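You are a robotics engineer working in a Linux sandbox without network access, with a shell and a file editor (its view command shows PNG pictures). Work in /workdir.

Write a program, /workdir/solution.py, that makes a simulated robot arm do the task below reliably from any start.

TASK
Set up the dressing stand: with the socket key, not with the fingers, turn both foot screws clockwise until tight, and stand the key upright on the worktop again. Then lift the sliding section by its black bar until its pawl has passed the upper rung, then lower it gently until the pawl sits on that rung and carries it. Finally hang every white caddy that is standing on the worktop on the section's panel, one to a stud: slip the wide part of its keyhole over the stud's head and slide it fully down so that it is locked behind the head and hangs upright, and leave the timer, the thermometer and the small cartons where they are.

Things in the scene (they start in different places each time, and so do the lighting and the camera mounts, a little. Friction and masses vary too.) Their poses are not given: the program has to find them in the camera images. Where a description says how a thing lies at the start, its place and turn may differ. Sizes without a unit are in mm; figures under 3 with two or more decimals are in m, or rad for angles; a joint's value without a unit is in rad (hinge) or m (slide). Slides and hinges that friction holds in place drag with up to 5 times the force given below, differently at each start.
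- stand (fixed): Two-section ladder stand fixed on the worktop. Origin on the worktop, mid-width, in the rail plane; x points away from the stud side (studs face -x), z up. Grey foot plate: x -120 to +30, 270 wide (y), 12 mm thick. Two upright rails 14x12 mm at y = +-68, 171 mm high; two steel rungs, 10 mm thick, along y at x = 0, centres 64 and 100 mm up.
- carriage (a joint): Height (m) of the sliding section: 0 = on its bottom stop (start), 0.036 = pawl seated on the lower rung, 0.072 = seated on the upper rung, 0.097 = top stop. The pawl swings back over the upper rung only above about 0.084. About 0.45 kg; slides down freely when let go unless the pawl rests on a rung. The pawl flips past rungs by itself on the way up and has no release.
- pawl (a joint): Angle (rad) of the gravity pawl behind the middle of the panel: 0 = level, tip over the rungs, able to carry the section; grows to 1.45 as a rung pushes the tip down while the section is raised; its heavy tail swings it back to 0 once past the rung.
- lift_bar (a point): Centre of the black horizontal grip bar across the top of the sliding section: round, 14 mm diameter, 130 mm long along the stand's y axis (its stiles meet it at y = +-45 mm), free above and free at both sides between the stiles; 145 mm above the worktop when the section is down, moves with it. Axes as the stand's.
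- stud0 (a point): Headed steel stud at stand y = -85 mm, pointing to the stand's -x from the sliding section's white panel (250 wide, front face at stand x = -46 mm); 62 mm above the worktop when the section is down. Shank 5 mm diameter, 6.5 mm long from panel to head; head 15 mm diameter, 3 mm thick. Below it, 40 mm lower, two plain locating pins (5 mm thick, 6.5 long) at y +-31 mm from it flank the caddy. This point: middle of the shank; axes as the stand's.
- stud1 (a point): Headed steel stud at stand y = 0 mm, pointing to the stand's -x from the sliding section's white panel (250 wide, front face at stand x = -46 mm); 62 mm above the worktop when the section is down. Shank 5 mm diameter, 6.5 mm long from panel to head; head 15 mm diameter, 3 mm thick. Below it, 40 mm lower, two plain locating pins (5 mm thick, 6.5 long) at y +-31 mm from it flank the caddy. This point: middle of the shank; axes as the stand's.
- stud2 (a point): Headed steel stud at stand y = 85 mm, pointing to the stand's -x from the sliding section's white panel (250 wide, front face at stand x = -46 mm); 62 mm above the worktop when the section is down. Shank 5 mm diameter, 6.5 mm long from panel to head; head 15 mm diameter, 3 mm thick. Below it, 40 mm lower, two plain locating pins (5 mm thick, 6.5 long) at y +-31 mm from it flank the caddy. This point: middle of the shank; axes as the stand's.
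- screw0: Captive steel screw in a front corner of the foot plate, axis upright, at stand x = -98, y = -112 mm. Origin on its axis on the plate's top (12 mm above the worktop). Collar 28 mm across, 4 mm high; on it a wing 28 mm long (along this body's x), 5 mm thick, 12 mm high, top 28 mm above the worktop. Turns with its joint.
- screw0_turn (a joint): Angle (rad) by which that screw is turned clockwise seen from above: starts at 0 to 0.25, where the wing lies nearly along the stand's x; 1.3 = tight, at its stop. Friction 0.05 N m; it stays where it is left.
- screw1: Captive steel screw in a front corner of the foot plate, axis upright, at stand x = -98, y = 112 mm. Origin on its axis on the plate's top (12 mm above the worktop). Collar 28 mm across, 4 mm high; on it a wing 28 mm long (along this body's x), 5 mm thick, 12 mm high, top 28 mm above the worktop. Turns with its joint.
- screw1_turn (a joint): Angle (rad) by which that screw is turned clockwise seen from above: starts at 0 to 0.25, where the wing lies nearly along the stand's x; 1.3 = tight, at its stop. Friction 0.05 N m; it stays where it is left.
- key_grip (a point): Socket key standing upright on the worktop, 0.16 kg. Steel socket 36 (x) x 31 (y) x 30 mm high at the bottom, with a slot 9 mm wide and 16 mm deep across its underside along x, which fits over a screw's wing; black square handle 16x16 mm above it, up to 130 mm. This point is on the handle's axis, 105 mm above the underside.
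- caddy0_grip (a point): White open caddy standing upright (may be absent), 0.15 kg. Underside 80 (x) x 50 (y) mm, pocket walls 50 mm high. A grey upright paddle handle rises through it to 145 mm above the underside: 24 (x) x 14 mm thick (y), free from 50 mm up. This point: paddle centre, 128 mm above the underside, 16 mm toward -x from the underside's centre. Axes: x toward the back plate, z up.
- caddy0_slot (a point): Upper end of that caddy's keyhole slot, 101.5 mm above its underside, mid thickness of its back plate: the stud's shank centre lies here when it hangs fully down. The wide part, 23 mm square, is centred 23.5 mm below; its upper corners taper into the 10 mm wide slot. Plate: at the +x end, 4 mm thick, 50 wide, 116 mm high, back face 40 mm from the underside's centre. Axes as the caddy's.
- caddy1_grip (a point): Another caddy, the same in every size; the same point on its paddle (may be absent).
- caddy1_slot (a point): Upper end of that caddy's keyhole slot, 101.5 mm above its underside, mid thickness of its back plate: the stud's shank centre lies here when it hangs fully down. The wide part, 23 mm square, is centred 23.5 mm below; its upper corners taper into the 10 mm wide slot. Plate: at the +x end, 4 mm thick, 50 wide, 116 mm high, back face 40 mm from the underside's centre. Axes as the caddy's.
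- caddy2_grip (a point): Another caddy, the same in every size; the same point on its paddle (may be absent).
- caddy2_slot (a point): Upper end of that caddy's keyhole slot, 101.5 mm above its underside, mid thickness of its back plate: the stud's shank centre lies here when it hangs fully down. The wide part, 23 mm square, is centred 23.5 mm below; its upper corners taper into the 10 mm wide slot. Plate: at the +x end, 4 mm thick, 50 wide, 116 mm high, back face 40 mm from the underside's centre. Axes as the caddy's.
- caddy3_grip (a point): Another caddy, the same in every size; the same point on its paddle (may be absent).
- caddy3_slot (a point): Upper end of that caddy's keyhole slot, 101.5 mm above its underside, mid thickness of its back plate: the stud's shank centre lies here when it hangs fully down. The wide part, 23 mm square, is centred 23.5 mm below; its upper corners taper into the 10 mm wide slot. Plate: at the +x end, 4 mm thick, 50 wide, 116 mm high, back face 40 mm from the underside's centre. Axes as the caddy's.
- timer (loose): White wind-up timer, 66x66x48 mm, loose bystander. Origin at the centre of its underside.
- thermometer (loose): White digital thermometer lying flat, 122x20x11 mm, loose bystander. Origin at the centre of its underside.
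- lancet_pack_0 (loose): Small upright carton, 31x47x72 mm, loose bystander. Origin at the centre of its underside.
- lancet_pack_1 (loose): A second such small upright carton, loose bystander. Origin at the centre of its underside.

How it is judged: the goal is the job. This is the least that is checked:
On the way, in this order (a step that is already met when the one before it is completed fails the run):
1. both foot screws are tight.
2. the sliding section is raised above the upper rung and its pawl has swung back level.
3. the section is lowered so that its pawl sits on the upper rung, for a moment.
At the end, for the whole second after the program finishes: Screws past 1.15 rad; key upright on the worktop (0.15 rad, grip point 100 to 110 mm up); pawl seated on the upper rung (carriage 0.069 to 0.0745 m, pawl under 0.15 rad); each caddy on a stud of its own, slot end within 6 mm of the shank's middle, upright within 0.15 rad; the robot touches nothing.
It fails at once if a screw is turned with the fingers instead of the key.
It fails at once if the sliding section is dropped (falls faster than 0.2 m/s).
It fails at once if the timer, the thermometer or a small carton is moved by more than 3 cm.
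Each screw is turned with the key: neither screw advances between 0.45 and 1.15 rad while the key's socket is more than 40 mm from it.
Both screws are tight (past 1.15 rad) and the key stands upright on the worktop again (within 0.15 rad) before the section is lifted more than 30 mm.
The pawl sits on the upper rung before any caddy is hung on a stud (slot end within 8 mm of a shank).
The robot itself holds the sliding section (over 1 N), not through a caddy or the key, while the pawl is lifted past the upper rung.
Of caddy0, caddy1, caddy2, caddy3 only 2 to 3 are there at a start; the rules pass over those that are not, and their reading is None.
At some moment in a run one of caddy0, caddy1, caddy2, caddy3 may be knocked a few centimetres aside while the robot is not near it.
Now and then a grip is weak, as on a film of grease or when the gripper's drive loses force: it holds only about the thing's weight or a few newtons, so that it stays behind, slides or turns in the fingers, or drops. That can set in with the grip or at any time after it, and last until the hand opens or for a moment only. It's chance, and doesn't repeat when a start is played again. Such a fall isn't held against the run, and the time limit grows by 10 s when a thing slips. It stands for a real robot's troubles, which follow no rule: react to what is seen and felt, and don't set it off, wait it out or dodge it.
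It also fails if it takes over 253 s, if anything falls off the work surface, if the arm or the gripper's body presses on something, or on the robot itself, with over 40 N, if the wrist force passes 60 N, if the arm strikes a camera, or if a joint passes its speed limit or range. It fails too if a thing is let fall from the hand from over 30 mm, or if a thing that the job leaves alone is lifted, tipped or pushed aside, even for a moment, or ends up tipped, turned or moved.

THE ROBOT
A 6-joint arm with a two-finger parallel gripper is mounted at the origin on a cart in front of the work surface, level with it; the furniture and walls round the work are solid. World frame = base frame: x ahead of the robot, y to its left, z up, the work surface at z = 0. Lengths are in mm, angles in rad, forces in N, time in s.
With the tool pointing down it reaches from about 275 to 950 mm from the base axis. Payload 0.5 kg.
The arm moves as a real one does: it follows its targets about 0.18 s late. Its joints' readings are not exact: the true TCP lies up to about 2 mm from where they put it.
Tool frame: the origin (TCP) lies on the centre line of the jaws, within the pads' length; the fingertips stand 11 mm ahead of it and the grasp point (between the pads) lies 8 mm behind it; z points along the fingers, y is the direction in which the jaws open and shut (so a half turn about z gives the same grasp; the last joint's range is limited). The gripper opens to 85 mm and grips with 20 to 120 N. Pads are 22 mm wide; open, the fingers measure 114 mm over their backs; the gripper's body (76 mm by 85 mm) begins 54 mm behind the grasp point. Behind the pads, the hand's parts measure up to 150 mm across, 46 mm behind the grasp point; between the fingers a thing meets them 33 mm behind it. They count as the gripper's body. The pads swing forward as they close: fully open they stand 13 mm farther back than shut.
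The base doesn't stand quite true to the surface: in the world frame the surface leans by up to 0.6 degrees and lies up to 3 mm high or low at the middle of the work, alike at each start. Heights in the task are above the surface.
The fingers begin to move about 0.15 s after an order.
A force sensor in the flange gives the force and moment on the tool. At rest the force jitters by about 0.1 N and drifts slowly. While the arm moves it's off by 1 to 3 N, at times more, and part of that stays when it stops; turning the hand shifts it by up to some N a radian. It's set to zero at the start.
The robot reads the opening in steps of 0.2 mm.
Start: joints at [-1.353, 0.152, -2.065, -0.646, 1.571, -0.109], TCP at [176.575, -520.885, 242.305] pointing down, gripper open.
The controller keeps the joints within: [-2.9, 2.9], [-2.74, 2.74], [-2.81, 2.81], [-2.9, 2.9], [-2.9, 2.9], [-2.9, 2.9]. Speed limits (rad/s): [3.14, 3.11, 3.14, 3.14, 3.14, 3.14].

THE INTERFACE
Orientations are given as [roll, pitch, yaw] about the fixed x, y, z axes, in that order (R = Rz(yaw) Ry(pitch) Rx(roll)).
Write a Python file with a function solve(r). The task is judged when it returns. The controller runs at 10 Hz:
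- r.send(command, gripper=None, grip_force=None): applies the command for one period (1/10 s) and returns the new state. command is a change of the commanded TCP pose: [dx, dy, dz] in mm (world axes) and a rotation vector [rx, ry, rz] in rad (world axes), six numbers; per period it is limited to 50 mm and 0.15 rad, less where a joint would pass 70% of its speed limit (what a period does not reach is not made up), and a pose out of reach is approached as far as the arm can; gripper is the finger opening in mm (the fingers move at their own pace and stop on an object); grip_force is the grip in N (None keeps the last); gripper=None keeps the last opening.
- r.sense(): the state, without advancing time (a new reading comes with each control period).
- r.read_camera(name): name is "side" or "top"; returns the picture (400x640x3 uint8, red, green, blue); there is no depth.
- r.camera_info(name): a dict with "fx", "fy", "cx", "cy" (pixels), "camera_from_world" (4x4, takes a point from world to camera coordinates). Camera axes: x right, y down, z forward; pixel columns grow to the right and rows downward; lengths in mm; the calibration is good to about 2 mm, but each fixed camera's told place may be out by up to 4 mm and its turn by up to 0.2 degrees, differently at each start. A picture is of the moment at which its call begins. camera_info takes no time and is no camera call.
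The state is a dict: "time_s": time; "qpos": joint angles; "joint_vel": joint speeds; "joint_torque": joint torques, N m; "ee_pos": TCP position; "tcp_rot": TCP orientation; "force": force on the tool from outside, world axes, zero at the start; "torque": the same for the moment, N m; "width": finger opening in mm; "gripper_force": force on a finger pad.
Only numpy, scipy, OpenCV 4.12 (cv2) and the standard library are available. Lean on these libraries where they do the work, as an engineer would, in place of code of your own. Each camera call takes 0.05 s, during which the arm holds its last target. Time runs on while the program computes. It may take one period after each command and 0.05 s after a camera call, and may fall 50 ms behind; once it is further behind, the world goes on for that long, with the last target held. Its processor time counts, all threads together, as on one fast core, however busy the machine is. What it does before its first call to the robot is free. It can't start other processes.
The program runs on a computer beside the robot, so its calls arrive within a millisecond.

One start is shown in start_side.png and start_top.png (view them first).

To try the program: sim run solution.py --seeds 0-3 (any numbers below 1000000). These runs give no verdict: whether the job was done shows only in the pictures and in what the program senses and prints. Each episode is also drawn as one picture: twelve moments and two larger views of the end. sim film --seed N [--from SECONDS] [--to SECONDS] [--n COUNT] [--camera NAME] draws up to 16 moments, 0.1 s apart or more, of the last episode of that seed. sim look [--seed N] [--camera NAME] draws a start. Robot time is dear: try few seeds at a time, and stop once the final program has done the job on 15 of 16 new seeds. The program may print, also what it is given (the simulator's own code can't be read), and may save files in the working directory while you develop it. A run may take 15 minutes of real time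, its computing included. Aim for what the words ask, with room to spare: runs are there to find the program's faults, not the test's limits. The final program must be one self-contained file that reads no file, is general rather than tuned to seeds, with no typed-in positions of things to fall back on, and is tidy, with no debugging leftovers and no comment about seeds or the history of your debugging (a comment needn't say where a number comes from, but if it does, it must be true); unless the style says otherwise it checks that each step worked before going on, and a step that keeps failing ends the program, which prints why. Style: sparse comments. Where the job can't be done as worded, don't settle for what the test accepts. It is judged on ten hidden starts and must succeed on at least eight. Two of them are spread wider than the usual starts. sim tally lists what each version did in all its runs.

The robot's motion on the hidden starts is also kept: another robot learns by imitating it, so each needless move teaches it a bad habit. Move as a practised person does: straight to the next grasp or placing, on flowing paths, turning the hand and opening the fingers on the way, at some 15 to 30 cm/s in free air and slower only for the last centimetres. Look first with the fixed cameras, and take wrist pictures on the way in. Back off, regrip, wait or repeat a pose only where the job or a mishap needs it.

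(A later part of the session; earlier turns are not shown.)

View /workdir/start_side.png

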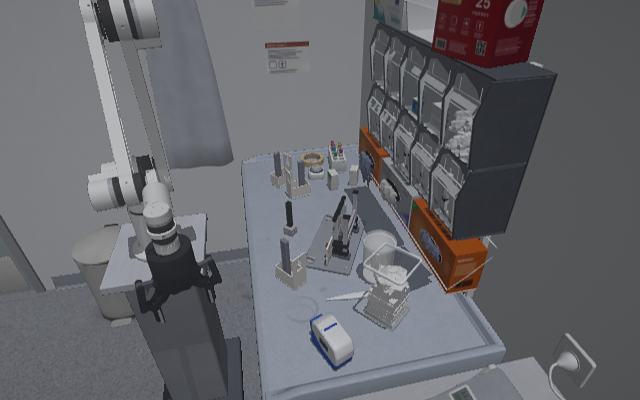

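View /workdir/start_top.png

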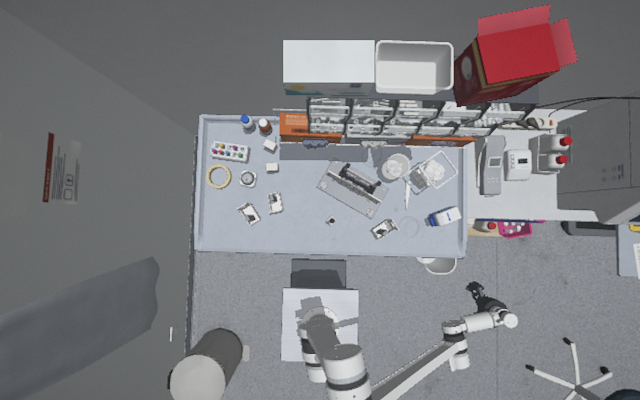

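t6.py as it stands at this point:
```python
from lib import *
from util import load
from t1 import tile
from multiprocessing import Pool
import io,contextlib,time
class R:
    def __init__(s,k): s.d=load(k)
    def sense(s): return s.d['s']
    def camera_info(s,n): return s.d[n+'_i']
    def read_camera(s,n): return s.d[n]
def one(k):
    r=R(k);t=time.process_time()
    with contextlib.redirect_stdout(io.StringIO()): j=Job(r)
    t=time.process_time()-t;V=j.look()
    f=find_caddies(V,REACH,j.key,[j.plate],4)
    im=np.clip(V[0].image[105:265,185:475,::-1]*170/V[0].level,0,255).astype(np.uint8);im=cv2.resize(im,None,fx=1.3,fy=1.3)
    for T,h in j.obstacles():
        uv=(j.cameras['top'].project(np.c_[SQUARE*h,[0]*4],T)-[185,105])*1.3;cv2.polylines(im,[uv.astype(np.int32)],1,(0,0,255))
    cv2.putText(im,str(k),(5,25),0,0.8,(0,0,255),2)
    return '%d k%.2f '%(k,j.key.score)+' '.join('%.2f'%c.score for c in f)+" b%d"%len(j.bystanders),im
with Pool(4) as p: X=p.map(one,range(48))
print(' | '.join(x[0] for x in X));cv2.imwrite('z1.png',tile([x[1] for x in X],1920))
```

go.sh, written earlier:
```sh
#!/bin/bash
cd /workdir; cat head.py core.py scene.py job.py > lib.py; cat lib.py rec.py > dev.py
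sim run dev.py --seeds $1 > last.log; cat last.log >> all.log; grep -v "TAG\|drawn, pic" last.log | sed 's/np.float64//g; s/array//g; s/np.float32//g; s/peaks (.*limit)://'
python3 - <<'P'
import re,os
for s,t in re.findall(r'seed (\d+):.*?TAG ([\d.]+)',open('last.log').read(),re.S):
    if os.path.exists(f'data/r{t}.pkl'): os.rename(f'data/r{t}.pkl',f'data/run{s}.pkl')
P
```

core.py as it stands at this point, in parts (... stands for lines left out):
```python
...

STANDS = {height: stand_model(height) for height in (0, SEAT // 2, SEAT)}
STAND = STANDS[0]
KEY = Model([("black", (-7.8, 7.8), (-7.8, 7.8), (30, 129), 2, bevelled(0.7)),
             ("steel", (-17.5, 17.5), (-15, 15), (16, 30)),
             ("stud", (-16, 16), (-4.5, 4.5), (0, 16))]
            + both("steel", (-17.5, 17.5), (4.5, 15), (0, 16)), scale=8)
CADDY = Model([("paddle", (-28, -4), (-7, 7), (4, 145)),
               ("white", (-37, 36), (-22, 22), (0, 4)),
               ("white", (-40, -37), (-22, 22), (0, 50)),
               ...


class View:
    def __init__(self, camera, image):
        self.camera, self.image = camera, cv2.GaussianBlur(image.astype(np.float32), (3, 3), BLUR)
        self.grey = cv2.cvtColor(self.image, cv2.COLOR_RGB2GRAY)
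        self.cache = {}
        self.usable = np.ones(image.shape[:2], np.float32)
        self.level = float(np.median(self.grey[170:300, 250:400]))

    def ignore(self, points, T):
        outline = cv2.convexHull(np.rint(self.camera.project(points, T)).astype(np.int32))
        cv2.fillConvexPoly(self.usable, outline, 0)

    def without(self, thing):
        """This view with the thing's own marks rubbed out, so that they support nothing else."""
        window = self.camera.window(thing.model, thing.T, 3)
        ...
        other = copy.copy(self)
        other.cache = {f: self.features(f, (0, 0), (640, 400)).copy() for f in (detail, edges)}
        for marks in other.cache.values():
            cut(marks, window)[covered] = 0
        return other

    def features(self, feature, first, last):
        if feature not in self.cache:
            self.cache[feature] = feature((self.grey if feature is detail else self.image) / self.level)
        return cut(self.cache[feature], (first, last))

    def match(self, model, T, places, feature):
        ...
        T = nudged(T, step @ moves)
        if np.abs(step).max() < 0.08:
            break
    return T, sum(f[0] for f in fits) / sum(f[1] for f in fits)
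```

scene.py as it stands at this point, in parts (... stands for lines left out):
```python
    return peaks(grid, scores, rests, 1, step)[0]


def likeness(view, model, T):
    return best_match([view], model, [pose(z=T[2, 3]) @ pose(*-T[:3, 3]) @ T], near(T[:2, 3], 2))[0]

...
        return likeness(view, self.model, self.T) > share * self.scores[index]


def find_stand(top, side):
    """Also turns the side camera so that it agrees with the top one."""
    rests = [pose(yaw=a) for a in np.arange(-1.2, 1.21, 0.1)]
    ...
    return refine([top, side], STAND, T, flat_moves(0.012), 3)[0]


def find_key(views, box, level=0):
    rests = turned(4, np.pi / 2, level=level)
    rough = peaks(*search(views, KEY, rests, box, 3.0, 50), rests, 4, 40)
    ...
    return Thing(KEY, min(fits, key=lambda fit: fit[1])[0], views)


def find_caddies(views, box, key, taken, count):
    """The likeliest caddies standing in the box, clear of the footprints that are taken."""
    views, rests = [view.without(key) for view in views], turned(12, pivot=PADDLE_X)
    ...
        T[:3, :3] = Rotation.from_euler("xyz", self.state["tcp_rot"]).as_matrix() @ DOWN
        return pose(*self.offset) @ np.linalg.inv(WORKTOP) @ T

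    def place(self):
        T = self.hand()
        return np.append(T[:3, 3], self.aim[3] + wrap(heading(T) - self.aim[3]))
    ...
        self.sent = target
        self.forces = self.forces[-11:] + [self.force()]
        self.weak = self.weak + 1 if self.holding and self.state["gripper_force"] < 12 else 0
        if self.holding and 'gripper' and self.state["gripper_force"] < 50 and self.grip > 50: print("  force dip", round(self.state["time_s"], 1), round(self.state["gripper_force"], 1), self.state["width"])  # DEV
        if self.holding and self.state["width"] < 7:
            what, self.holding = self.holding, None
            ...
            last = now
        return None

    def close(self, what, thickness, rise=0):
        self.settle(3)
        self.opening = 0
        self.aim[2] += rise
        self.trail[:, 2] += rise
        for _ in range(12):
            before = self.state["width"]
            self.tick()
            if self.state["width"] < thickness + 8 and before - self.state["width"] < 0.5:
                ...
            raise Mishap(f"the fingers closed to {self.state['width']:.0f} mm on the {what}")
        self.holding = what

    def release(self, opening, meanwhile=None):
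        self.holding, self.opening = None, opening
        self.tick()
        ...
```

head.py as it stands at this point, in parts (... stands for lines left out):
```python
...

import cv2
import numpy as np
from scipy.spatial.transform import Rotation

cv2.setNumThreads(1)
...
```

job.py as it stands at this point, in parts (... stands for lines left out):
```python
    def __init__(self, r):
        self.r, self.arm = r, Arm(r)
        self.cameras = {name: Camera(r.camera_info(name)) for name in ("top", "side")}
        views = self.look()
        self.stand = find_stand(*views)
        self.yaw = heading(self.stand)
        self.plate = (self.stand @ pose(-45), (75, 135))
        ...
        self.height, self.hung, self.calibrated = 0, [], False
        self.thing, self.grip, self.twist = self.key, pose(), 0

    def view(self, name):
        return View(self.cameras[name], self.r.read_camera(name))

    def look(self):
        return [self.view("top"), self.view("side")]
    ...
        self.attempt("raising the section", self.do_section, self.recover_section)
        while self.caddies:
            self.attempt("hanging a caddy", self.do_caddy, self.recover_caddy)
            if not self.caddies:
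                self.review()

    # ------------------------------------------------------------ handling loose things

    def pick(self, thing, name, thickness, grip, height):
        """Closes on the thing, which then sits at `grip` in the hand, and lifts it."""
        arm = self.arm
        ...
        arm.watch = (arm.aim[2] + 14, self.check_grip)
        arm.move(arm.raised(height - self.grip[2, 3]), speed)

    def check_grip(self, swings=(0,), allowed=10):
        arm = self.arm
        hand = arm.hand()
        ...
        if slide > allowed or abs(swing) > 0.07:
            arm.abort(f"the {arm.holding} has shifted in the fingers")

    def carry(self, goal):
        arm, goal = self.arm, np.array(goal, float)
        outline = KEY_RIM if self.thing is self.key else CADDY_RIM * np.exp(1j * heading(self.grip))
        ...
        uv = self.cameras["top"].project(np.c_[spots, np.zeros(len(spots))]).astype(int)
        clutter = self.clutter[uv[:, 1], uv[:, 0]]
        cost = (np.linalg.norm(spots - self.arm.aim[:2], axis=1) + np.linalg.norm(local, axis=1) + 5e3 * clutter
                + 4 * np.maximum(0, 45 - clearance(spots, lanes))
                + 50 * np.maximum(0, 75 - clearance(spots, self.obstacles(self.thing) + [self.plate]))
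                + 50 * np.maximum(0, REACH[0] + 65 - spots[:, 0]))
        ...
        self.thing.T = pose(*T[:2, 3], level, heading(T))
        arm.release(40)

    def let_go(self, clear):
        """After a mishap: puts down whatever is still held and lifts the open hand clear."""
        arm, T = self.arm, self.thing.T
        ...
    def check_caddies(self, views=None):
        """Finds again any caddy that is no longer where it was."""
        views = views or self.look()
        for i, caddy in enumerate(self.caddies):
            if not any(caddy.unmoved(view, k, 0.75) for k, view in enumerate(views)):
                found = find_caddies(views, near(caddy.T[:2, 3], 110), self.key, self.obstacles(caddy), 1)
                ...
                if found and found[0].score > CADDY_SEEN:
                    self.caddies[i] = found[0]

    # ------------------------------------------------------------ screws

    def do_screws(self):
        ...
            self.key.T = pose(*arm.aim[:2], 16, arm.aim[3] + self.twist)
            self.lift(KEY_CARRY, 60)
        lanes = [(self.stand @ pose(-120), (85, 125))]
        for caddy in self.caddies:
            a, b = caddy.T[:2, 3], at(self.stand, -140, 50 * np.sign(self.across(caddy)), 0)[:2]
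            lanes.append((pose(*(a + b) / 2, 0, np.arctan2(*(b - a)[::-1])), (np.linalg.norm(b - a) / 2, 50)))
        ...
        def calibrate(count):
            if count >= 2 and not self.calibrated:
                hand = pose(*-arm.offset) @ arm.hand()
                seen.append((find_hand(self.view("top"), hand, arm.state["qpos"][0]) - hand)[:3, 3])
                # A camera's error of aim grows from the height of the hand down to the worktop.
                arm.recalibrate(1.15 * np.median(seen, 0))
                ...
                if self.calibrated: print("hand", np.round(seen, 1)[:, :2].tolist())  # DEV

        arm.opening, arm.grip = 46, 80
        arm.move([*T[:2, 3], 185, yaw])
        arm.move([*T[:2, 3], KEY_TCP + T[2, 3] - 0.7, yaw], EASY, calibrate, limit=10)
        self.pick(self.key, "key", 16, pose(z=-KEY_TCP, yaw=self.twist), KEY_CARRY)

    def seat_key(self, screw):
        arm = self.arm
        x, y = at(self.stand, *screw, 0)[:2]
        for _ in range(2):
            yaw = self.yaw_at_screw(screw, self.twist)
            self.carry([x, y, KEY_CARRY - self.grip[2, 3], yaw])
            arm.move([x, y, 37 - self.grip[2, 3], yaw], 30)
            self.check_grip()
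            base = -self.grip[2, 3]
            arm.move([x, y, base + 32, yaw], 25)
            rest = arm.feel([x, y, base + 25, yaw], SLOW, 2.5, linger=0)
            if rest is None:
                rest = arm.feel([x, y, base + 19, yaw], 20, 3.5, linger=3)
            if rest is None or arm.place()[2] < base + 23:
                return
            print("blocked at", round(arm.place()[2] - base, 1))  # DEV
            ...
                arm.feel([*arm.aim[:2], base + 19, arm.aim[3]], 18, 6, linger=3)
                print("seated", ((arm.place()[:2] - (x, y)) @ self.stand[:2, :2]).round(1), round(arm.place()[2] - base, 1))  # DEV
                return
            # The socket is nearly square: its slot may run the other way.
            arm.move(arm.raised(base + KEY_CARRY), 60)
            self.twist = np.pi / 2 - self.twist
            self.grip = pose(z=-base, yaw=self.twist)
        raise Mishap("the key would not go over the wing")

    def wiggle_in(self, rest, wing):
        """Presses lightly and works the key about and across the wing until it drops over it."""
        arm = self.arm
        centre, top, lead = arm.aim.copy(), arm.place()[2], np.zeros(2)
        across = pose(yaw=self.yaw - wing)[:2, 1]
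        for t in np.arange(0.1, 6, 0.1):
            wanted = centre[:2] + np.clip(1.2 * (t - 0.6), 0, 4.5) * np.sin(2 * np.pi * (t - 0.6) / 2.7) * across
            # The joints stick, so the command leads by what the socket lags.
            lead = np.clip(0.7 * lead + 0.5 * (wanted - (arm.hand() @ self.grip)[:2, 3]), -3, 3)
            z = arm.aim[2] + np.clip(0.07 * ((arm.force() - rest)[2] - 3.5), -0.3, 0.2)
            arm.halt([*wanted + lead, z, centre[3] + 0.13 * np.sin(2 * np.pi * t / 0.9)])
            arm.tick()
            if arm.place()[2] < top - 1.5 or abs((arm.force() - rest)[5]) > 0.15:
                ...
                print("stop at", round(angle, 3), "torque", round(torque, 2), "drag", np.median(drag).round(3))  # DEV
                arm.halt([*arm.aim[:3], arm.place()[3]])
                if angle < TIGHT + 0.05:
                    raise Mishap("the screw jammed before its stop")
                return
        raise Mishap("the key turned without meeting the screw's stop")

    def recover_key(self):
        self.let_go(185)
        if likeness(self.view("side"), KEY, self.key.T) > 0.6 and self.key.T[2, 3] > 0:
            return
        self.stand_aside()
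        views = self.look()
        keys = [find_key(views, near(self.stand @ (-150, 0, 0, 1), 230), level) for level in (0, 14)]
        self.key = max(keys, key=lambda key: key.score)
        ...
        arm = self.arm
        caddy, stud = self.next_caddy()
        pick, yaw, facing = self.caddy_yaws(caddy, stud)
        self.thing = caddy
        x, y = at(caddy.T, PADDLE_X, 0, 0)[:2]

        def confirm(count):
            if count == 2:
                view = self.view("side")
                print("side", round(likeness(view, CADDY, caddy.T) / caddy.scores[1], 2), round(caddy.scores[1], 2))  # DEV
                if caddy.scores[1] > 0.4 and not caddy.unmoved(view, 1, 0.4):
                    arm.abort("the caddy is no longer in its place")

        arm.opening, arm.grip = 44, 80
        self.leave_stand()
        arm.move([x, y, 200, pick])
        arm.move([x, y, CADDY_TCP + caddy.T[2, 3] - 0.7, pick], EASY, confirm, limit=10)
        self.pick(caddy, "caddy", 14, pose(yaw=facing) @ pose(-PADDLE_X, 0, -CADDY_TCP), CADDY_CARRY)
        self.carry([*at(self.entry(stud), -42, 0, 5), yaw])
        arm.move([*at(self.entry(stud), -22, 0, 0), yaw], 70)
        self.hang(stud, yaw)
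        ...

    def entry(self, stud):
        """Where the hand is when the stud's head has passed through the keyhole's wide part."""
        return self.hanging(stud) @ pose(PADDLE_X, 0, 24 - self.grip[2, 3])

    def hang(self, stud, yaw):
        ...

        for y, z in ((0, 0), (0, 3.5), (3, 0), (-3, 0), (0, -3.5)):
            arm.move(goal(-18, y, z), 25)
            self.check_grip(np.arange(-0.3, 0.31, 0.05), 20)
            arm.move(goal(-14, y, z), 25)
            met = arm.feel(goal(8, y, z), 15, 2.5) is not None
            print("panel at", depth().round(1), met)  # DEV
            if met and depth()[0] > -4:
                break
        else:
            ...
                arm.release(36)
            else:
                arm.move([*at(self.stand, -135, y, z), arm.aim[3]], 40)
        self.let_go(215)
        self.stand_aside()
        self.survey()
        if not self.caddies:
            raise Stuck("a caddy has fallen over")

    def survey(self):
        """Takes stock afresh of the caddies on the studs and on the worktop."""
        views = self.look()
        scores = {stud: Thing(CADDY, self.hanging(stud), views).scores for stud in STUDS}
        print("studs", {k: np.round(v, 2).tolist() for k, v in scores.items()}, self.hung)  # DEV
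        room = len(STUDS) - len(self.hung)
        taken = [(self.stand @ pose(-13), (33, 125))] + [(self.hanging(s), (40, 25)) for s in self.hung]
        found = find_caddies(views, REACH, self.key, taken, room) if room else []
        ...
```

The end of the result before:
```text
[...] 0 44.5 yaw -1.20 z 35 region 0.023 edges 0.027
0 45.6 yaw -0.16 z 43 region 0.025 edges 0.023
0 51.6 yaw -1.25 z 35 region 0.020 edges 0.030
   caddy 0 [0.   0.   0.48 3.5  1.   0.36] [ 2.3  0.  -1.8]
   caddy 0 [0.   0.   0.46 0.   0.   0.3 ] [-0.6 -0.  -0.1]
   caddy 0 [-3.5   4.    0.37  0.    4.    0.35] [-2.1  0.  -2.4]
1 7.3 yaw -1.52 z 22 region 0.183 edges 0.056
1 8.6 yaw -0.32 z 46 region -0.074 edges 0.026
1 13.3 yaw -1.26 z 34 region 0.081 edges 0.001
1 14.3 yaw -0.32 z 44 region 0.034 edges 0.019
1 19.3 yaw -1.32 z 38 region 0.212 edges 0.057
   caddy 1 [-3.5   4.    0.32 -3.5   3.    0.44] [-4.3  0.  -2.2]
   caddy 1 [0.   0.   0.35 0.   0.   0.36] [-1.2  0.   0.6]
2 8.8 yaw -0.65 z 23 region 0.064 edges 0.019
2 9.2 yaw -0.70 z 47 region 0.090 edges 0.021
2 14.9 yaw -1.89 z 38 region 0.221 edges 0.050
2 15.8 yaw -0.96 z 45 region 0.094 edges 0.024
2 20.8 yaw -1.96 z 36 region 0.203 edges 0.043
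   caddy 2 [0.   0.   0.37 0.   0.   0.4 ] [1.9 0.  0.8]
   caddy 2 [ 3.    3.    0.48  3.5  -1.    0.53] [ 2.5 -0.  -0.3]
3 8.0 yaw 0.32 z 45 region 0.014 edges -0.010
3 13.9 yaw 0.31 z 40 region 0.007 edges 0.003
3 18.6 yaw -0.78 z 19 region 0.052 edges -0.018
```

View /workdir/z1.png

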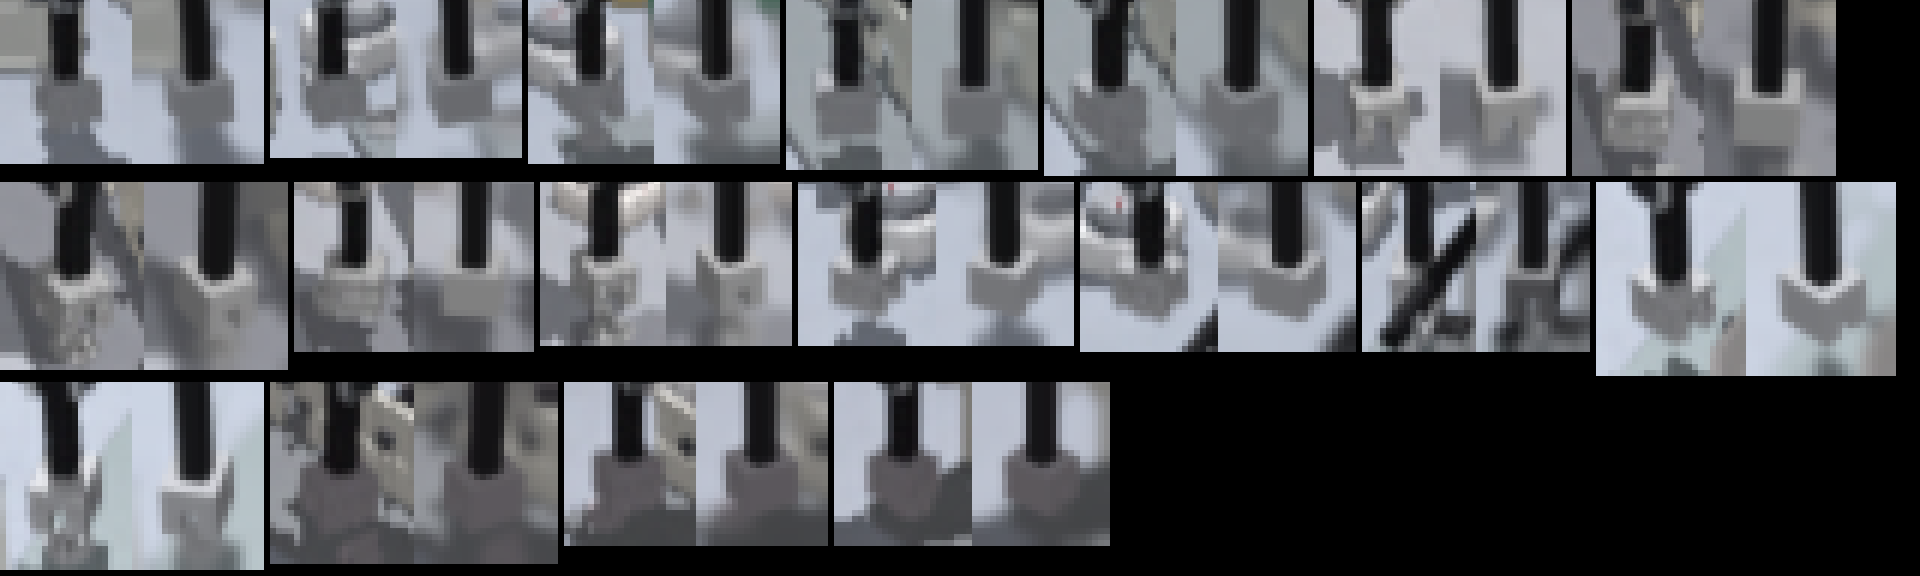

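```bash
cd /workdir; python3 - <<'E'
s=open('core.py').read()
a=s.index('KEY = Model');b=s.index('CADDY = Model')
s=s[:a]+'''KEY = Model([("black", (-7.8, 7.8), (-7.8, 7.8), (30, 129), 2, bevelled(0.7)),
             ("steel", (-17.7, 17.7), (-15.2, 15.2), (16, 30))]
            + both("steel", (-17.7, 17.7), (4.5, 15.2), (0, 16)), scale=8)
'''+s[b:]
s=s.replace('''    def __init__(self, camera, image):
''','''    """A picture, less what is hidden behind the limbs (end, end, radius) of the arm."""

    def __init__(self, camera, image, limbs=()):
''')
s=s.replace('''        self.level = float(''','''        for a, b, radius in limbs:
            ends = np.rint(camera.project(np.array([a, b]))).astype(int).tolist()
            cv2.line(self.usable, *ends, 0, int(2 * radius * camera.f[0] / at(camera.M, *b)[2]))
        self.level = float(''')
s=s.replace('''    def without(self''','''    def shows(self, model, T):
        window = self.camera.window(model, T, 1)
        covered = self.camera.draw(model, T, window, 1) > 0
        return covered.any() and cut(self.usable, window)[covered].mean() > 0.7

    def without(self''')
s=s.replace('''            self.cache[feature] = feature((self.grey if feature is detail else self.image) / self.level)
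''','''            marks = feature((self.grey if feature is detail else self.image) / self.level)
            marks[self.usable == 0] = 1e-4
            self.cache[feature] = marks
''')
s=s.replace("cut(marks, window)[covered] = 0","cut(marks, window)[covered] = 1e-4")
s=s.replace('''        self.level = float(np.median(self.grey[170:300, 250:400]))''','''        u, v = camera.project(np.array([450.0, 0, 0])).astype(int)
        self.level = float(np.median(self.grey[v - 40:v + 40, u - 40:u + 40]))''')
s=s.replace("sum(f[0] for f in fits) / sum(f[1] for f in fits)","sum(f[0] for f in fits) / max(1, sum(f[1] for f in fits))")
open('core.py','w').write(s)

s=open('scene.py').read()
a=s.index('def likeness(');b=s.index('def find_stand')
s=s[:a]+'''def likeness(view, model, T, radius=2):
    return best_match([view], model, [pose(-T[0, 3], -T[1, 3]) @ T], near(T[:2, 3], radius))[0]


class Thing:
    """A loose thing at rest, and how well each camera showed it there (nan: hidden by the arm)."""

    def __init__(self, model, T, views):
        self.model, self.T = model, T
        self.scores = np.array([likeness(view, model, T) if view.shows(model, T) else np.nan for view in views])
        seen = np.maximum(self.scores[np.isfinite(self.scores)], 0)
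        self.score = np.sqrt(seen.prod()) if len(seen) == 2 else 0.75 * seen.sum()

    def moved(self, views):
        shares = Thing(self.model, self.T, views).scores / self.scores
        return np.isfinite(shares).any() and np.nanmax(shares) < 0.75


'''+s[b:]
a=s.index('def find_key(');b=s.index('def find_caddies')
s=s[:a]+'''def socket_outline(view, T, yaws):
    """For each yaw of the key, how well the picture's edges run along its socket's edges."""
    cam = view.camera
    lo = np.floor(cam.project(at(T, 0, 0, 15))).astype(int) - 14
    patch = cv2.resize(cut(view.image, (lo, lo + 29)) / view.level, None, fx=4, fy=4, interpolation=cv2.INTER_CUBIC)
    field = edges(4 * np.dstack([patch.mean(2), 1.5 * (patch[..., 0] - patch[..., 2])])) @ [1, 1j]
    corners, scores = SQUARE * KEY.hi[1, :2], []
    shifts = np.add.outer([-1, 0, 1], [-1j, 0, 1j]).reshape(-1, 1, 1)
    for yaw in yaws:
        P = pose(*T[:3, 3], yaw)
        eye = at(np.linalg.inv(P), *cam.eye())
        pairs = list(zip(np.roll(corners, 1, 0), corners))
        lines = [([*a, 30], [*b, 30]) for a, b in pairs]
        if np.hypot(*eye[:2]) > eye[2]:
            lines += [([*a, 0], [*b, 0]) for a, b in pairs if (a + b) @ eye[:2] > 0]
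            across = corners @ [-eye[1], eye[0]]
            lines += [([*corners[i], 0], [*corners[i], 30]) for i in (across.argmin(), across.argmax())]
        ends = (cam.project(np.array(lines), P) - lo + 0.5) @ [4, 4j]
        d = ends[:, 1:] - ends[:, :1]
        points = ends[:, :1] + d * np.linspace(0.15, 0.85, 8) + shifts
        along = -(field[points.imag.astype(int), points.real.astype(int)] * np.conj(d) ** 2 / np.abs(d)).real
        scores.append(along.mean(2).sum(1).max() / np.abs(d).sum())
    return np.array(scores)


def slot_evidence(view, T):
    """Positive if the key's slot seems to run along T's x axis, negative if across it."""
    if not view.shows(KEY, T @ pose(z=-30)):
        return 0
    along, across = (compare(view, KEY, T @ turn, []) for turn in turned(2, np.pi))
    return np.clip(across[0] / max(1, across[1]) - along[0] / max(1, along[1]), -0.12, 0.12)


def find_key(views, box, level=0):
    rests = turned(4, np.pi / 2, level=level)
    rough = peaks(*search(views, KEY, rests, box, 3.0, 50), rests, 4, 40)
    fine = [best_match(views, KEY, turned(12, np.pi, level=level), near(T[:2, 3], 4))[1] for _, T in rough]
    T = max((Thing(KEY, T, views) for T in fine), key=lambda key: key.score).T
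    T = refine(views, KEY, T, flat_moves(0)[:2])[0]
    yaws = np.arange(90) * np.pi / 90
    seen = [refine([view], KEY, T, flat_moves(0)[:2])[0] for view in views]
    scores = sum(w * socket_outline(view, P, yaws) for w, view, P in zip((1, 0.7), views, seen))
    best = np.argmax(gaussian_filter1d(scores + 0.7 * np.roll(scores, 45), 1.5, mode="wrap"))
    key = Thing(KEY, pose(*T[:3, 3], yaws[best]), views)
    evidence = [0.3 * (scores[best] - scores[best - 45])] + [0.6 * slot_evidence(view, pose(*P[:3, 3], yaws[best])) for view, P in zip(views, seen)]
    print("evidence", np.round(evidence, 3))  # DEV
    if sum(evidence) < 0:
        key.T = key.T @ pose(yaw=np.pi / 2)
    key.evidence = abs(sum(evidence))
    return key


'''+s[b:]
s=s.replace('''    def place(self):''','''    def limbs(self):
        """Rough shape of fingers, hand, wrist and forearm, for telling what they hide."""
        q, hand = self.state["qpos"], self.hand()
        out = pose(yaw=q[0])[:3, 0]
        elbow = 437 * (np.sin(q[1]) * out + [0, 0, np.cos(q[1])]) + [0, 0, 260]
        knee = elbow + 410 * (np.sin(q[1] - q[2]) * out + [0, 0, np.cos(q[1] - q[2])])
        wrist, palm = at(hand, 0, 0, 203), at(hand, 0, 0, 60)
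        return [(at(hand, 0, 0, 10), palm, 28), (at(hand, 0, -50, 60), at(hand, 0, 50, 60), 28),
                (at(hand, 0, 0, 85), wrist, 44), (wrist, wrist - 153 * out, 34), (knee, knee, 65), (knee, elbow, 45)]

    def place(self):''')
s=s.replace('''    def close(self, what, thickness, rise=0):''','''    def close(self, what, thickness, rise=0, meanwhile=None):''')
a=s.index('        for _ in range(12):\n            before');b=s.index('    def release')
s=s[:a]+'''        for count in range(12):
            before = self.state["width"]
            self.tick()
            if meanwhile and count == 0:
                meanwhile()
            if self.state["width"] < thickness + 8 and before - self.state["width"] < 0.5:
                break
        if not thickness - 4 < self.state["width"] < thickness + 8:
            raise Mishap(f"the fingers closed to {self.state['width']:.0f} mm on the {what}")
        self.holding = what

'''+s[b:]
s=s.replace('''        if self.holding and 'gripper' and self.state["gripper_force"] < 50 and self.grip > 50: print(''','''        if self.holding and self.weak < 4 and self.state["gripper_force"] < 50 and self.grip > 50: print(''')
open('scene.py','w').write(s)
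s=open('head.py').read().replace('from scipy.spatial','from scipy.ndimage import gaussian_filter1d\nfrom scipy.spatial');open('head.py','w').write(s)

s=open('job.py').read()
s=s.replace('''    def view(self, name):
        return View(self.cameras[name], self.r.read_camera(name))
''','''    def view(self, name, masked=True):
        return View(self.cameras[name], self.r.read_camera(name), self.arm.limbs() if masked else ())
''')
s=s.replace('find_hand(self.view("top"), hand','find_hand(self.view("top", masked=False), hand')
a=s.index('    def pick(self');b=s.index('    def lift(')
s=s[:a]+'''    def reach_down(self, goal, clear, each):
        arm, goal = self.arm, np.array(goal)
        if np.linalg.norm((goal - arm.aim)[:2]) > 10 or abs(goal[3] - arm.aim[3]) > 0.3:
            if arm.aim[2] < clear - 20:
                arm.move(arm.raised(clear), 150)
            arm.move([*goal[:2], clear, goal[3]])
        arm.move(goal, EASY, each, limit=10)

    def grasp(self, name, size, meanwhile=None):
        """Closes on a handle. One that is caught askew holds the jaws apart: then the hand turns to it."""
        arm, last = self.arm, np.inf
        way = np.sign(wrist_angle(arm.aim, arm.aim[3]))
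        for _ in range(5):
            arm.close(name, size[1], meanwhile=meanwhile)
            skew = (arm.state["width"] - size[1] + 1.4) / size[0]
            print("width", round(arm.state["width"], 1), round(arm.state["gripper_force"]))  # DEV
            if arm.state["width"] < size[1] + 0.3:
                return
            way, last, meanwhile = (way if skew < 0.7 * last else -way), skew, None
            arm.release(size[0] + 14)
            arm.move([*arm.aim[:3], arm.aim[3] + way * skew])
        raise Mishap(f"the {name} would not sit square in the fingers")

'''+s[b:]
a=s.index('    def check_grip(');b=s.index('    def carry(')
s=s[:a]+'''    def check_grip(self, closely=False):
        """Sees how the held thing sits in the hand now."""
        arm, model = self.arm, self.thing.model
        hand, view = arm.hand(), self.view("side")
        swings = np.arange(-6, 7) * 0.05 if closely and model is CADDY else np.zeros(1)
        slide, swing = find_slip(view, model, hand, self.grip, swings)
        self.grip = pose(z=-slide) @ self.grip
        if slide > (18 if closely else 8) or abs(swing) > 0.07:
            arm.abort(f"the {arm.holding} has shifted in the fingers")
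        T = hand @ self.grip
        if model is KEY and len(self.wings) == len(SCREWS):
            self.key.evidence += slot_evidence(view, refine([view], KEY, T, flat_moves(0)[:2], 3)[0])
            print("slot", round(self.key.evidence, 3))  # DEV
        elif model is CADDY and closely:
            moves = 1.2 * np.array([[*T[:3, 0], 0, 0, 0], [0, 0, 1, 0, 0, 0]])
            shift = (np.linalg.inv(T) @ refine([view], CADDY, T, moves)[0])[:3, 3]
            print("shift", shift.round(1))  # DEV
            self.grip = self.grip @ pose(*np.clip(0.7 * shift, -3, 3))

'''+s[b:]
s=s.replace("4 * np.maximum(0, 45 - clearance(spots, lanes))","10 * np.maximum(0, 45 - clearance(spots, lanes))")
a=s.index('    def let_go(');b=s.index('    # ------------------------------------------------------------ screws')
s=s[:a]+'''    def let_go(self):
        """After a mishap: puts down what is still held; True if it then stands where it is thought to."""
        arm, thing = self.arm, self.thing
        if arm.holding:
            home = (thing.T @ np.linalg.inv(self.grip))[:2, 3]
            if np.linalg.norm(home - arm.aim[:2]) < 20:
                self.set_down(home, thing.T[2, 3], 30)
            else:
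                self.set_down(self.free_spot(), 0, 20)
        else:
            arm.release(46)
        arm.settle(2)
        score = likeness(self.view("side"), thing.model, thing.T, 4)
        print("let go", round(score, 2))  # DEV
        return score > 0.42

    def stand_back(self):
        """Takes the arm out of both cameras' sight of the worktop."""
        arm = self.arm
        arm.move(arm.raised(215), 180)
        arm.move([330, 0, 380, np.clip(arm.aim[3], -2, 2)])
        arm.settle(6)

    def check_caddies(self, views=None):
        """Finds again any caddy that is no longer where it was."""
        views = views or self.look()
        for i, caddy in enumerate(self.caddies):
            if (caddy is not self.thing or self.arm.opening) and caddy.moved(views):
                found = find_caddies(views, near(caddy.T[:2, 3], 110), self.key, self.obstacles(caddy), 1)
                print("moved", caddy.T[:2, 3].round(), [(c.T[:2, 3].round(), c.scores.round(2)) for c in found])  # DEV
                if found and found[0].score > CADDY_SEEN:
                    caddy.T, caddy.scores = found[0].T, np.where(np.isnan(found[0].scores), caddy.scores, found[0].scores)

'''+s[b:]
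s=s.replace("for i, caddy in enumerate(self.caddies):","for caddy in self.caddies:")
s=s.replace('''        arm.move([*T[:2, 3], 185, yaw])
        arm.move([*T[:2, 3], KEY_TCP + T[2, 3] - 0.7, yaw], EASY, calibrate, limit=10)
        self.pick(self.key, "key", 16, pose(z=-KEY_TCP, yaw=self.twist), KEY_CARRY)
''','''        self.thing, self.grip = self.key, pose(z=-KEY_TCP, yaw=self.twist)
        self.reach_down([*T[:2, 3], KEY_TCP + T[2, 3] - 0.7, yaw], 185, calibrate)
        self.grasp("key", (16, 16))
        self.lift(KEY_CARRY)
''')
a=s.index('        for _ in range(2):\n            yaw = self.yaw_at_screw');b=s.index('            rest = arm.feel([x, y, base + 25')
s=s[:a]+'''        for _ in range(2):
            yaw = self.yaw_at_screw(screw, self.twist)
            self.carry([x, y, KEY_CARRY - self.grip[2, 3], yaw])
            arm.move([x, y, 37 - self.grip[2, 3], yaw], 30)
            self.check_grip(closely=True)
            if self.key.evidence < 0:
                self.turn_slot()
                yaw = self.yaw_at_screw(screw, self.twist)
            base = -self.grip[2, 3]
            arm.move([x, y, base + 32, yaw], 25)
'''+s[b:]
s=s.replace('''            # The socket is nearly square: its slot may run the other way.
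            arm.move(arm.raised(base + KEY_CARRY), 60)
            self.twist = np.pi / 2 - self.twist
            self.grip = pose(z=-base, yaw=self.twist)
        raise Mishap("the key would not go over the wing")
''','''            arm.move(arm.raised(base + KEY_CARRY), 60)
            self.key.evidence = -0.3
            self.turn_slot()
        raise Mishap("the key would not go over the wing")

    def turn_slot(self):
        """The socket is nearly square: from now on take its slot to run the other way."""
        print("slot turned")  # DEV
        self.twist = wrap(self.twist + np.pi / 2, np.pi)
        self.grip = pose(z=self.grip[2, 3], yaw=self.twist)
        self.key.evidence *= -1
''')
s=s.replace("for t in np.arange(0.1, 6, 0.1):","for t in np.arange(0.1, 5, 0.1):").replace("np.clip(1.2 * (t - 0.6), 0, 4.5)","np.clip(1.5 * (t - 0.6), 0, 4.5)").replace("0.13 * np.sin(2 * np.pi * t / 0.9)","min(0.12 + 0.03 * t, 0.2) * np.sin(2 * np.pi * t / 0.9)")
s=s.replace('''                    raise Mishap("the screw jammed before its stop")
''','''                    raise Mishap("the screw jammed before its stop")
                self.twist += np.clip(angle - TIGHT - PLAY - 0.03, -0.08, 0.08)
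                self.key.evidence = 1
''')
a=s.index('        self.let_go(185)');b=s.index('        views = self.look()\n        keys')
s=s[:a]+'''        if self.let_go():
            return
        self.stand_back()
'''+s[b:]
s=s.replace("if caddy.scores[1] > 0.4 and not caddy.unmoved(view, 1, 0.4):","if view.shows(CADDY, caddy.T) and likeness(view, CADDY, caddy.T, 4) < 0.4 * caddy.scores[1] - 0.03:")
s=s.replace('''        self.thing = caddy
        x, y =''','''        self.thing, self.grip = caddy, pose(yaw=facing) @ pose(-PADDLE_X, 0, -CADDY_TCP)
        x, y =''')
a=s.index('        arm.move([x, y, 200, pick])');b=s.index('        self.carry([*at(self.entry')
s=s[:a]+'''        self.reach_down([x, y, CADDY_TCP + caddy.T[2, 3] - 0.7, pick], 195, confirm)
        self.grasp("caddy", (24, 14), self.check_caddies if len(self.caddies) > 1 else None)
        self.lift(CADDY_CARRY)
'''+s[b:]
s=s.replace("return self.hanging(stud) @ pose(PADDLE_X, 0, 24 - self.grip[2, 3])","return self.hanging(stud) @ pose(*np.linalg.inv(self.grip)[:3, 3] + (0, 0, 24))")
s=s.replace("self.check_grip(np.arange(-0.3, 0.31, 0.05), 20)","self.check_grip(closely=True)").replace("depth()[0] > -4:","depth()[0] > -4.5:")
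s=s.replace('''        self.let_go(215)
        self.stand_aside()
        self.survey()
''','''        if self.let_go():
            return
        self.stand_back()
        self.survey()
''')
s=s.replace('''        scores = {stud: Thing(CADDY, self.hanging(stud), views).scores for stud in STUDS}
        print("studs", {k: np.round(v, 2).tolist() for k, v in scores.items()}, self.hung)  # DEV
''','')
s=s.replace('''            if not self.caddies:
                self.review()''','''            if not self.caddies:
                self.review()''')
open('job.py','w').write(s)
E
cat head.py core.py scene.py job.py > lib.py;  OPENBLAS_NUM_THREADS=1 python3 t6.py | cut -c1-900; sed -i 's/| sed /| grep -v "in hand.*gain 0.00\\|^ *wing\\|^ *top\\|^ *section \\|printed" | sed /' go.sh; ./go.sh 0,2,4,5
```

```text
0 k0.70 0.74 0.63 0.59 0.22 b3 | 1 k0.75 0.73 0.68 0.21 0.19 b3 | 2 k0.63 0.57 0.56 0.55 0.26 b5 | 3 k0.79 0.78 0.75 0.22 0.17 b5 | 4 k0.81 0.79 0.67 0.56 0.22 b5 | 5 k0.74 0.75 0.71 0.21 0.17 b3 | 6 k0.79 0.74 0.67 0.19 0.15 b5 | 7 k0.82 0.75 0.71 0.24 0.24 b4 | 8 k0.82 0.75 0.68 0.64 0.20 b4 | 9 k0.73 0.69 0.58 0.52 0.20 b5 | 10 k0.78 0.75 0.69 0.16 0.15 b3 | 11 k0.72 0.72 0.56 0.51 0.27 b5 | 12 k0.88 0.74 0.67 0.66 0.19 b4 | 13 k0.74 0.74 0.66 0.65 0.21 b4 | 14 k0.66 0.62 0.52 0.18 0.15 b5 | 15 k0.72 0.70 0.69 0.14 0.13 b4 | 16 k0.66 0.69 0.69 0.61 0.19 b4 | 17 k0.77 0.75 0.67 0.25 0.16 b4 | 18 k0.79 0.69 0.57 0.23 b4 | 19 k0.78 0.74 0.72 0.22 0.20 b4 | 20 k0.69 0.57 0.47 0.42 0.22 b5 | 21 k0.68 0.67 0.66 0.61 0.18 b4 | 22 k0.79 0.74 0.71 0.25 0.20 b4 | 23 k0.68 0.59 0.47 0.21 0.00 b5 | 24 k0.82 0.63 0.61 0.59 0.16 b5 | 25 k0.54 0.56 0.43 0.37 0.23 b3 | 26 k0.57 0.70 0.68 0.61 0.16 b4
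seed 0: ran (71.72 s, 4.32 s of it while the program computed)
   {'wrist_N': 23.82, 'joint_speed': 0.53}
    evidence [0.032 0.033 0.014]
    stand [657.1 107. ] 0.164 key [469.2  94.3] 2.44 0.7 [((482.0), (-337.0), (-1.43), (0.74)), ((438.0), (264.0), (2.95), (0.63)), ((405.0), (400.0), (-1.42), (0.59))]
    hand [[3.8, 1.0], [4.0, 1.1], [4.0, 1.1]]
    width 15.3 78
      force dip 7.9 4.4 15.996
      force dip 8.0 3.4 15.996
      force dip 8.1 3.4 15.996
    tightening the screws: the grip on the key went weak
       at 8.1167
    down [469.  94.] -8.0 False
    let go 0.33
    evidence [0.006 0.029 0.012]
    evidence [0.01  0.025 0.001]
    key found [(([467.,  93.,   0.]), (0.67)), (([466.,  89.,  14.]), (0.58))]
    width 15.4 78
    slot 0.044
    slot -0.017
    slot turned
    stop at 1.476 torque 0.47 drag 0.123
    stop at 1.501 torque 0.89 drag 0.223
    down [418.  -9.] 1.3 True
    side 0.98 0.62
    width 13.0 80
    shift [ 1.3  0.  -1.4]
    panel at [ 0.4 -0.3 -0.6] True
    slot end at [ -0.1  -0.1 -26.6] True
    moved [ 482. -337.] [(([ 414., -327.]), ([0.77, 0.8 ]))]
    side 1.14 0.54
    width 13.0 79
    detour [[451.9, 261.6, 180.0, -0.6], [501.1, 167.3, 179.5, 0.2]]
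    shift [-0.6  0.   0.3]
    panel at [ 0.2  0.  -0.8] True
    slot end at [  0.3  -0.2 -24.3] True
    side 0.84 0.8
    width 13.0 79
    shift [-2.5  0.  -2.4]
    panel at [ 2.2  0.1 -0.3] True
    slot end at [  2.3   0.  -26.1] True
    survey [] key [       nan 0.80377817]
seed 2: ran (68.6 s, 3.55 s of it while the program computed)
   {'wrist_N': 27.58, 'joint_speed': 0.49}
    evidence [ 0.042 -0.024  0.007]
    stand [ 597.8 -120.5] -0.627 key [526.3  80.1] 2.34 0.64 [((515.0), (306.0), (2.78), (0.57)), ((391.0), (-248.0), (1.58), (0.56)), ((429.0), (433.0), (-2.53), (0.55))]
    hand [[3.5, 0.3], [3.5, 1.1], [3.5, 1.2]]
    width 15.1 78
    slot 0.032
    slot 0.075
    stop at 1.551 torque 0.83 drag 0.23
    in hand 30.0 0.0 score 0.28 gain 0.011
    stop at 1.476 torque 0.85 drag 0.263
    down [356. -19.] 0.2 True
    side 1.01 0.53
    width 13.2 78
    detour [[445.7, 162.1, 180.0, 1.1], [481.2, -36.0, 179.5, 2.5]]
    shift [2.  0.  0.8]
    panel at [-0.5 -0.2 -1.2] True
    slot end at [ -0.5  -0.2 -24.3] True
    side 0.96 0.63
    width 13.0 79
    shift [ 2.6 -0.  -0.3]
    panel at [-1.1  0.  -0.6] True
    slot end at [ -1.   -0.1 -24.6] True
    side -0.04 0.57
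    hanging a caddy: the caddy is no longer in its place
       at 51.275
    let go -0.02
    survey [(([402., 465.]), (0.5))] key [0.65548307 0.76319617]
    side 1.03 0.58
    width 13.2 78
    detour [[443.5, 222.2, 180.0, 1.5], [531.1, 32.8, 179.5, 2.5]]
    shift [ 1.1 -0.  -0.3]
    panel at [ 0.  -0.2 -0.8] True
    slot end at [  0.2  -0.1 -25.1] True
    survey [] key [       nan 0.76348144]
seed 4: ran (72.45 s, 3.7 s of it while the program computed)
   {'wrist_N': 24.44, 'joint_speed': 0.4}
    evidence [0.004 0.004 0.055]
    stand [ 6.563e+02 -4.000e-01] 0.114 key [490.3 -48.4] 2.09 0.81 [((364.0), (-242.0), (-1.83), (0.79)), ((459.0), (339.0), (-0.97), (0.67)), ((411.0), (436.0), (-2.93), (0.56))]
    hand [[-2.8, 2.0], [-3.0, 1.8], [-3.0, 1.9]]
    width 15.1 78
    slot 0.13
    slot 0.244
    blocked at 27.8
    in after 0.4
    seated [-0.3  0.1] 22.0
    stop at 1.467 torque 0.46 drag 0.077
    stop at 1.477 torque 0.52 drag 0.169
    down [394.  45.] 0.3 True
    side 0.89 0.62
    moved [411. 436.] [(([407., 437.]), ([ nan, 0.33]))]
    width 13.2 79
    shift [ 0.6  0.  -1.2]
    panel at [ 0.6 -0.  -0.4] True
    slot end at [  0.1   0.3 -25.9] True
    side 0.86 0.79
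    width 13.0 80
      force dip 42.7 32.8 13.578
      force dip 42.8 9.2 13.95
      force dip 42.9 8.7 13.95
      force dip 43.0 8.0 13.95
    hanging a caddy: the grip on the caddy went weak
       at 42.9917
    down [ 368. -227.] -8.1 False
    let go 0.4
    survey [(([ 365., -243.]), (0.76)), (([410., 436.]), (0.66))] key [0.76641083 0.86879748]
    side 0.92 0.73
    width 13.0 80
    shift [-0.1  0.  -2. ]
    panel at [ 1.5  0.2 -0.9] True
    slot end at [  1.5   0.3 -25.5] True
    side 0.96 0.65
    width 13.0 79
    shift [-0.2 -0.  -0.1]
    panel at [ 0.3 -0.6 -0.7] True
    slot end at [  0.5  -0.4 -25. ] True
    survey [] key [       nan 0.72134686]
seed 5: ran (74.23 s, 3.83 s of it while the program computed)
   {'wrist_N': 31.8, 'joint_speed': 0.55}
    evidence [0.03  0.06  0.068]
    stand [676.3 -48.3] -0.106 key [504.7  28.8] 0.07 0.74 [((435.0), (316.0), (2.06), (0.75)), ((349.0), (-377.0), (1.39), (0.7)), ((281.0), (161.0), (-1.8), (0.2))]
    hand [[0.4, 0.6], [0.1, 0.2], [0.3, 0.4]]
    width 15.1 78
    slot 0.25
    slot 0.345
    blocked at 27.7
    in after 1.4
    seated [1.4 1.3] 21.4
    stop at 1.459 torque 0.52 drag 0.058
    stop at 1.501 torque 0.61 drag 0.058
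    down [416. -81.] 0.2 True
    side 0.87 0.73
    width 13.0 79
      force dip 34.2 36.2 13.578
      force dip 34.3 35.4 13.578
      force dip 34.4 34.9 13.578
      force dip 34.5 34.9 13.578
      force dip 34.6 34.9 13.578
      force dip 34.8 34.9 13.578
      force dip 34.9 34.9 13.578
      force dip 35.0 34.9 13.578
      force dip 35.1 34.9 13.578
      force dip 35.2 34.9 13.578
      force dip 35.3 34.9 13.578
      force dip 35.4 34.9 13.578
      force dip 35.5 34.9 13.578
      force dip 35.6 34.9 13.578
      force dip 35.7 34.9 13.578
      force dip 35.8 34.9 13.578
      force dip 35.9 34.9 13.578
      force dip 36.0 34.9 13.578
      force dip 36.1 34.9 13.578
      force dip 36.2 34.9 13.578
      force dip 36.3 34.9 13.578
      force dip 36.4 34.9 13.578
      force dip 36.5 34.9 13.578
      force dip 36.6 34.9 13.578
      force dip 36.7 34.9 13.578
      force dip 36.8 34.9 13.578
      force dip 36.9 34.9 13.578
      force dip 37.0 34.9 13.578
    shift [-1.7  0.   1.1]
      force dip 37.1 34.9 13.578
      force dip 37.2 35.0 13.578
      force dip 37.3 35.0 13.578
      force dip 37.4 35.0 13.578
      force dip 37.5 35.0 13.578
      force dip 37.6 35.0 13.578
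      force dip 37.7 35.0 13.578
      force dip 37.8 35.0 13.578
      force dip 37.9 35.0 13.578
      force dip 38.0 35.0 13.578
      force dip 38.1 35.0 13.578
      force dip 38.2 35.0 13.578
      force dip 38.3 35.0 13.578
      force dip 38.4 35.0 13.578
      force dip 38.5 35.0 13.578
      force dip 38.6 35.0 13.578
      force dip 38.7 34.8 13.578
      force dip 38.8 34.7 13.578
      force dip 38.9 34.7 13.578
      force dip 39.0 34.7 13.578
      force dip 39.1 34.6 13.578
      force dip 39.2 34.6 13.578
    panel at [ 7.7  0.  -0.1] False
      force dip 39.3 34.7 13.578
      force dip 39.4 34.7 13.578
      force dip 39.5 34.7 13.578
      force dip 39.6 34.7 13.578
      force dip 39.7 34.7 13.578
      force dip 39.8 34.7 13.578
      force dip 39.9 34.7 13.578
      force dip 40.0 34.7 13.578
      force dip 40.1 34.7 13.578
      force dip 40.2 34.7 13.578
      force dip 40.3 34.7 13.578
    in hand 4.0 0.2 score 0.31 gain 0.242
    shift [-6.   0.  -3.5]
      force dip 40.5 34.7 13.578
      force dip 40.6 34.7 13.578
      force dip 40.7 34.7 13.578
      force dip 40.8 34.7 13.578
      force dip 40.9 34.7 13.578
      force dip 41.0 34.7 13.578
      force dip 41.1 34.7 13.578
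      force dip 41.2 34.7 13.578
      force dip 41.3 34.7 13.578
      force dip 41.4 34.7 13.578
      force dip 41.5 34.7 13.578
      force dip 41.6 34.7 13.578
      force dip 41.7 34.7 13.578
      force dip 41.8 34.7 13.578
      force dip 41.9 34.7 13.578
      force dip 42.0 34.7 13.578
      force dip 42.1 34.7 13.578
      force dip 42.2 34.7 13.578
      force dip 42.3 34.7 13.578
      force dip 42.4 34.7 13.578
    panel at [6.2 0.1 3.2] True
    hanging a caddy: the hand met something on its way
       at 42.8583
    down [495.  92.] 7.6 True
    let go -0.0
    survey [(([ 349., -377.]), (0.71)), (([487.,  94.]), (0.58)), (([280., 246.]), (0.17))] key [0.70894051 0.79617089]
    side 0.9 0.74
    width 13.2 78
      force dip 53.0 4.1 13.95
      force dip 53.1 3.5 13.95
      force dip 53.2 3.1 13.95
    hanging a caddy: the grip on the caddy went weak
       at 53.175
    down [471.  97.] -8.0 False
    let go 0.43
    width 13.0 79
    shift [0.3 0.  0.8]
    panel at [-0.5  0.  -0.1] True
    slot end at [ -0.4  -0.1 -25.1] True
    side 0.93 0.76
    width 13.0 79
    in hand 0.0 -0.05 score 0.41 gain 0.013
    shift [ 1.5  0.  -0. ]
    panel at [-0.8  0.  -0.4] True
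    slot end at [ -0.6   0.  -24.6] True
    survey [(([281., 162.]), (0.2))] key [0.52943724 0.79682565]
4 run
```

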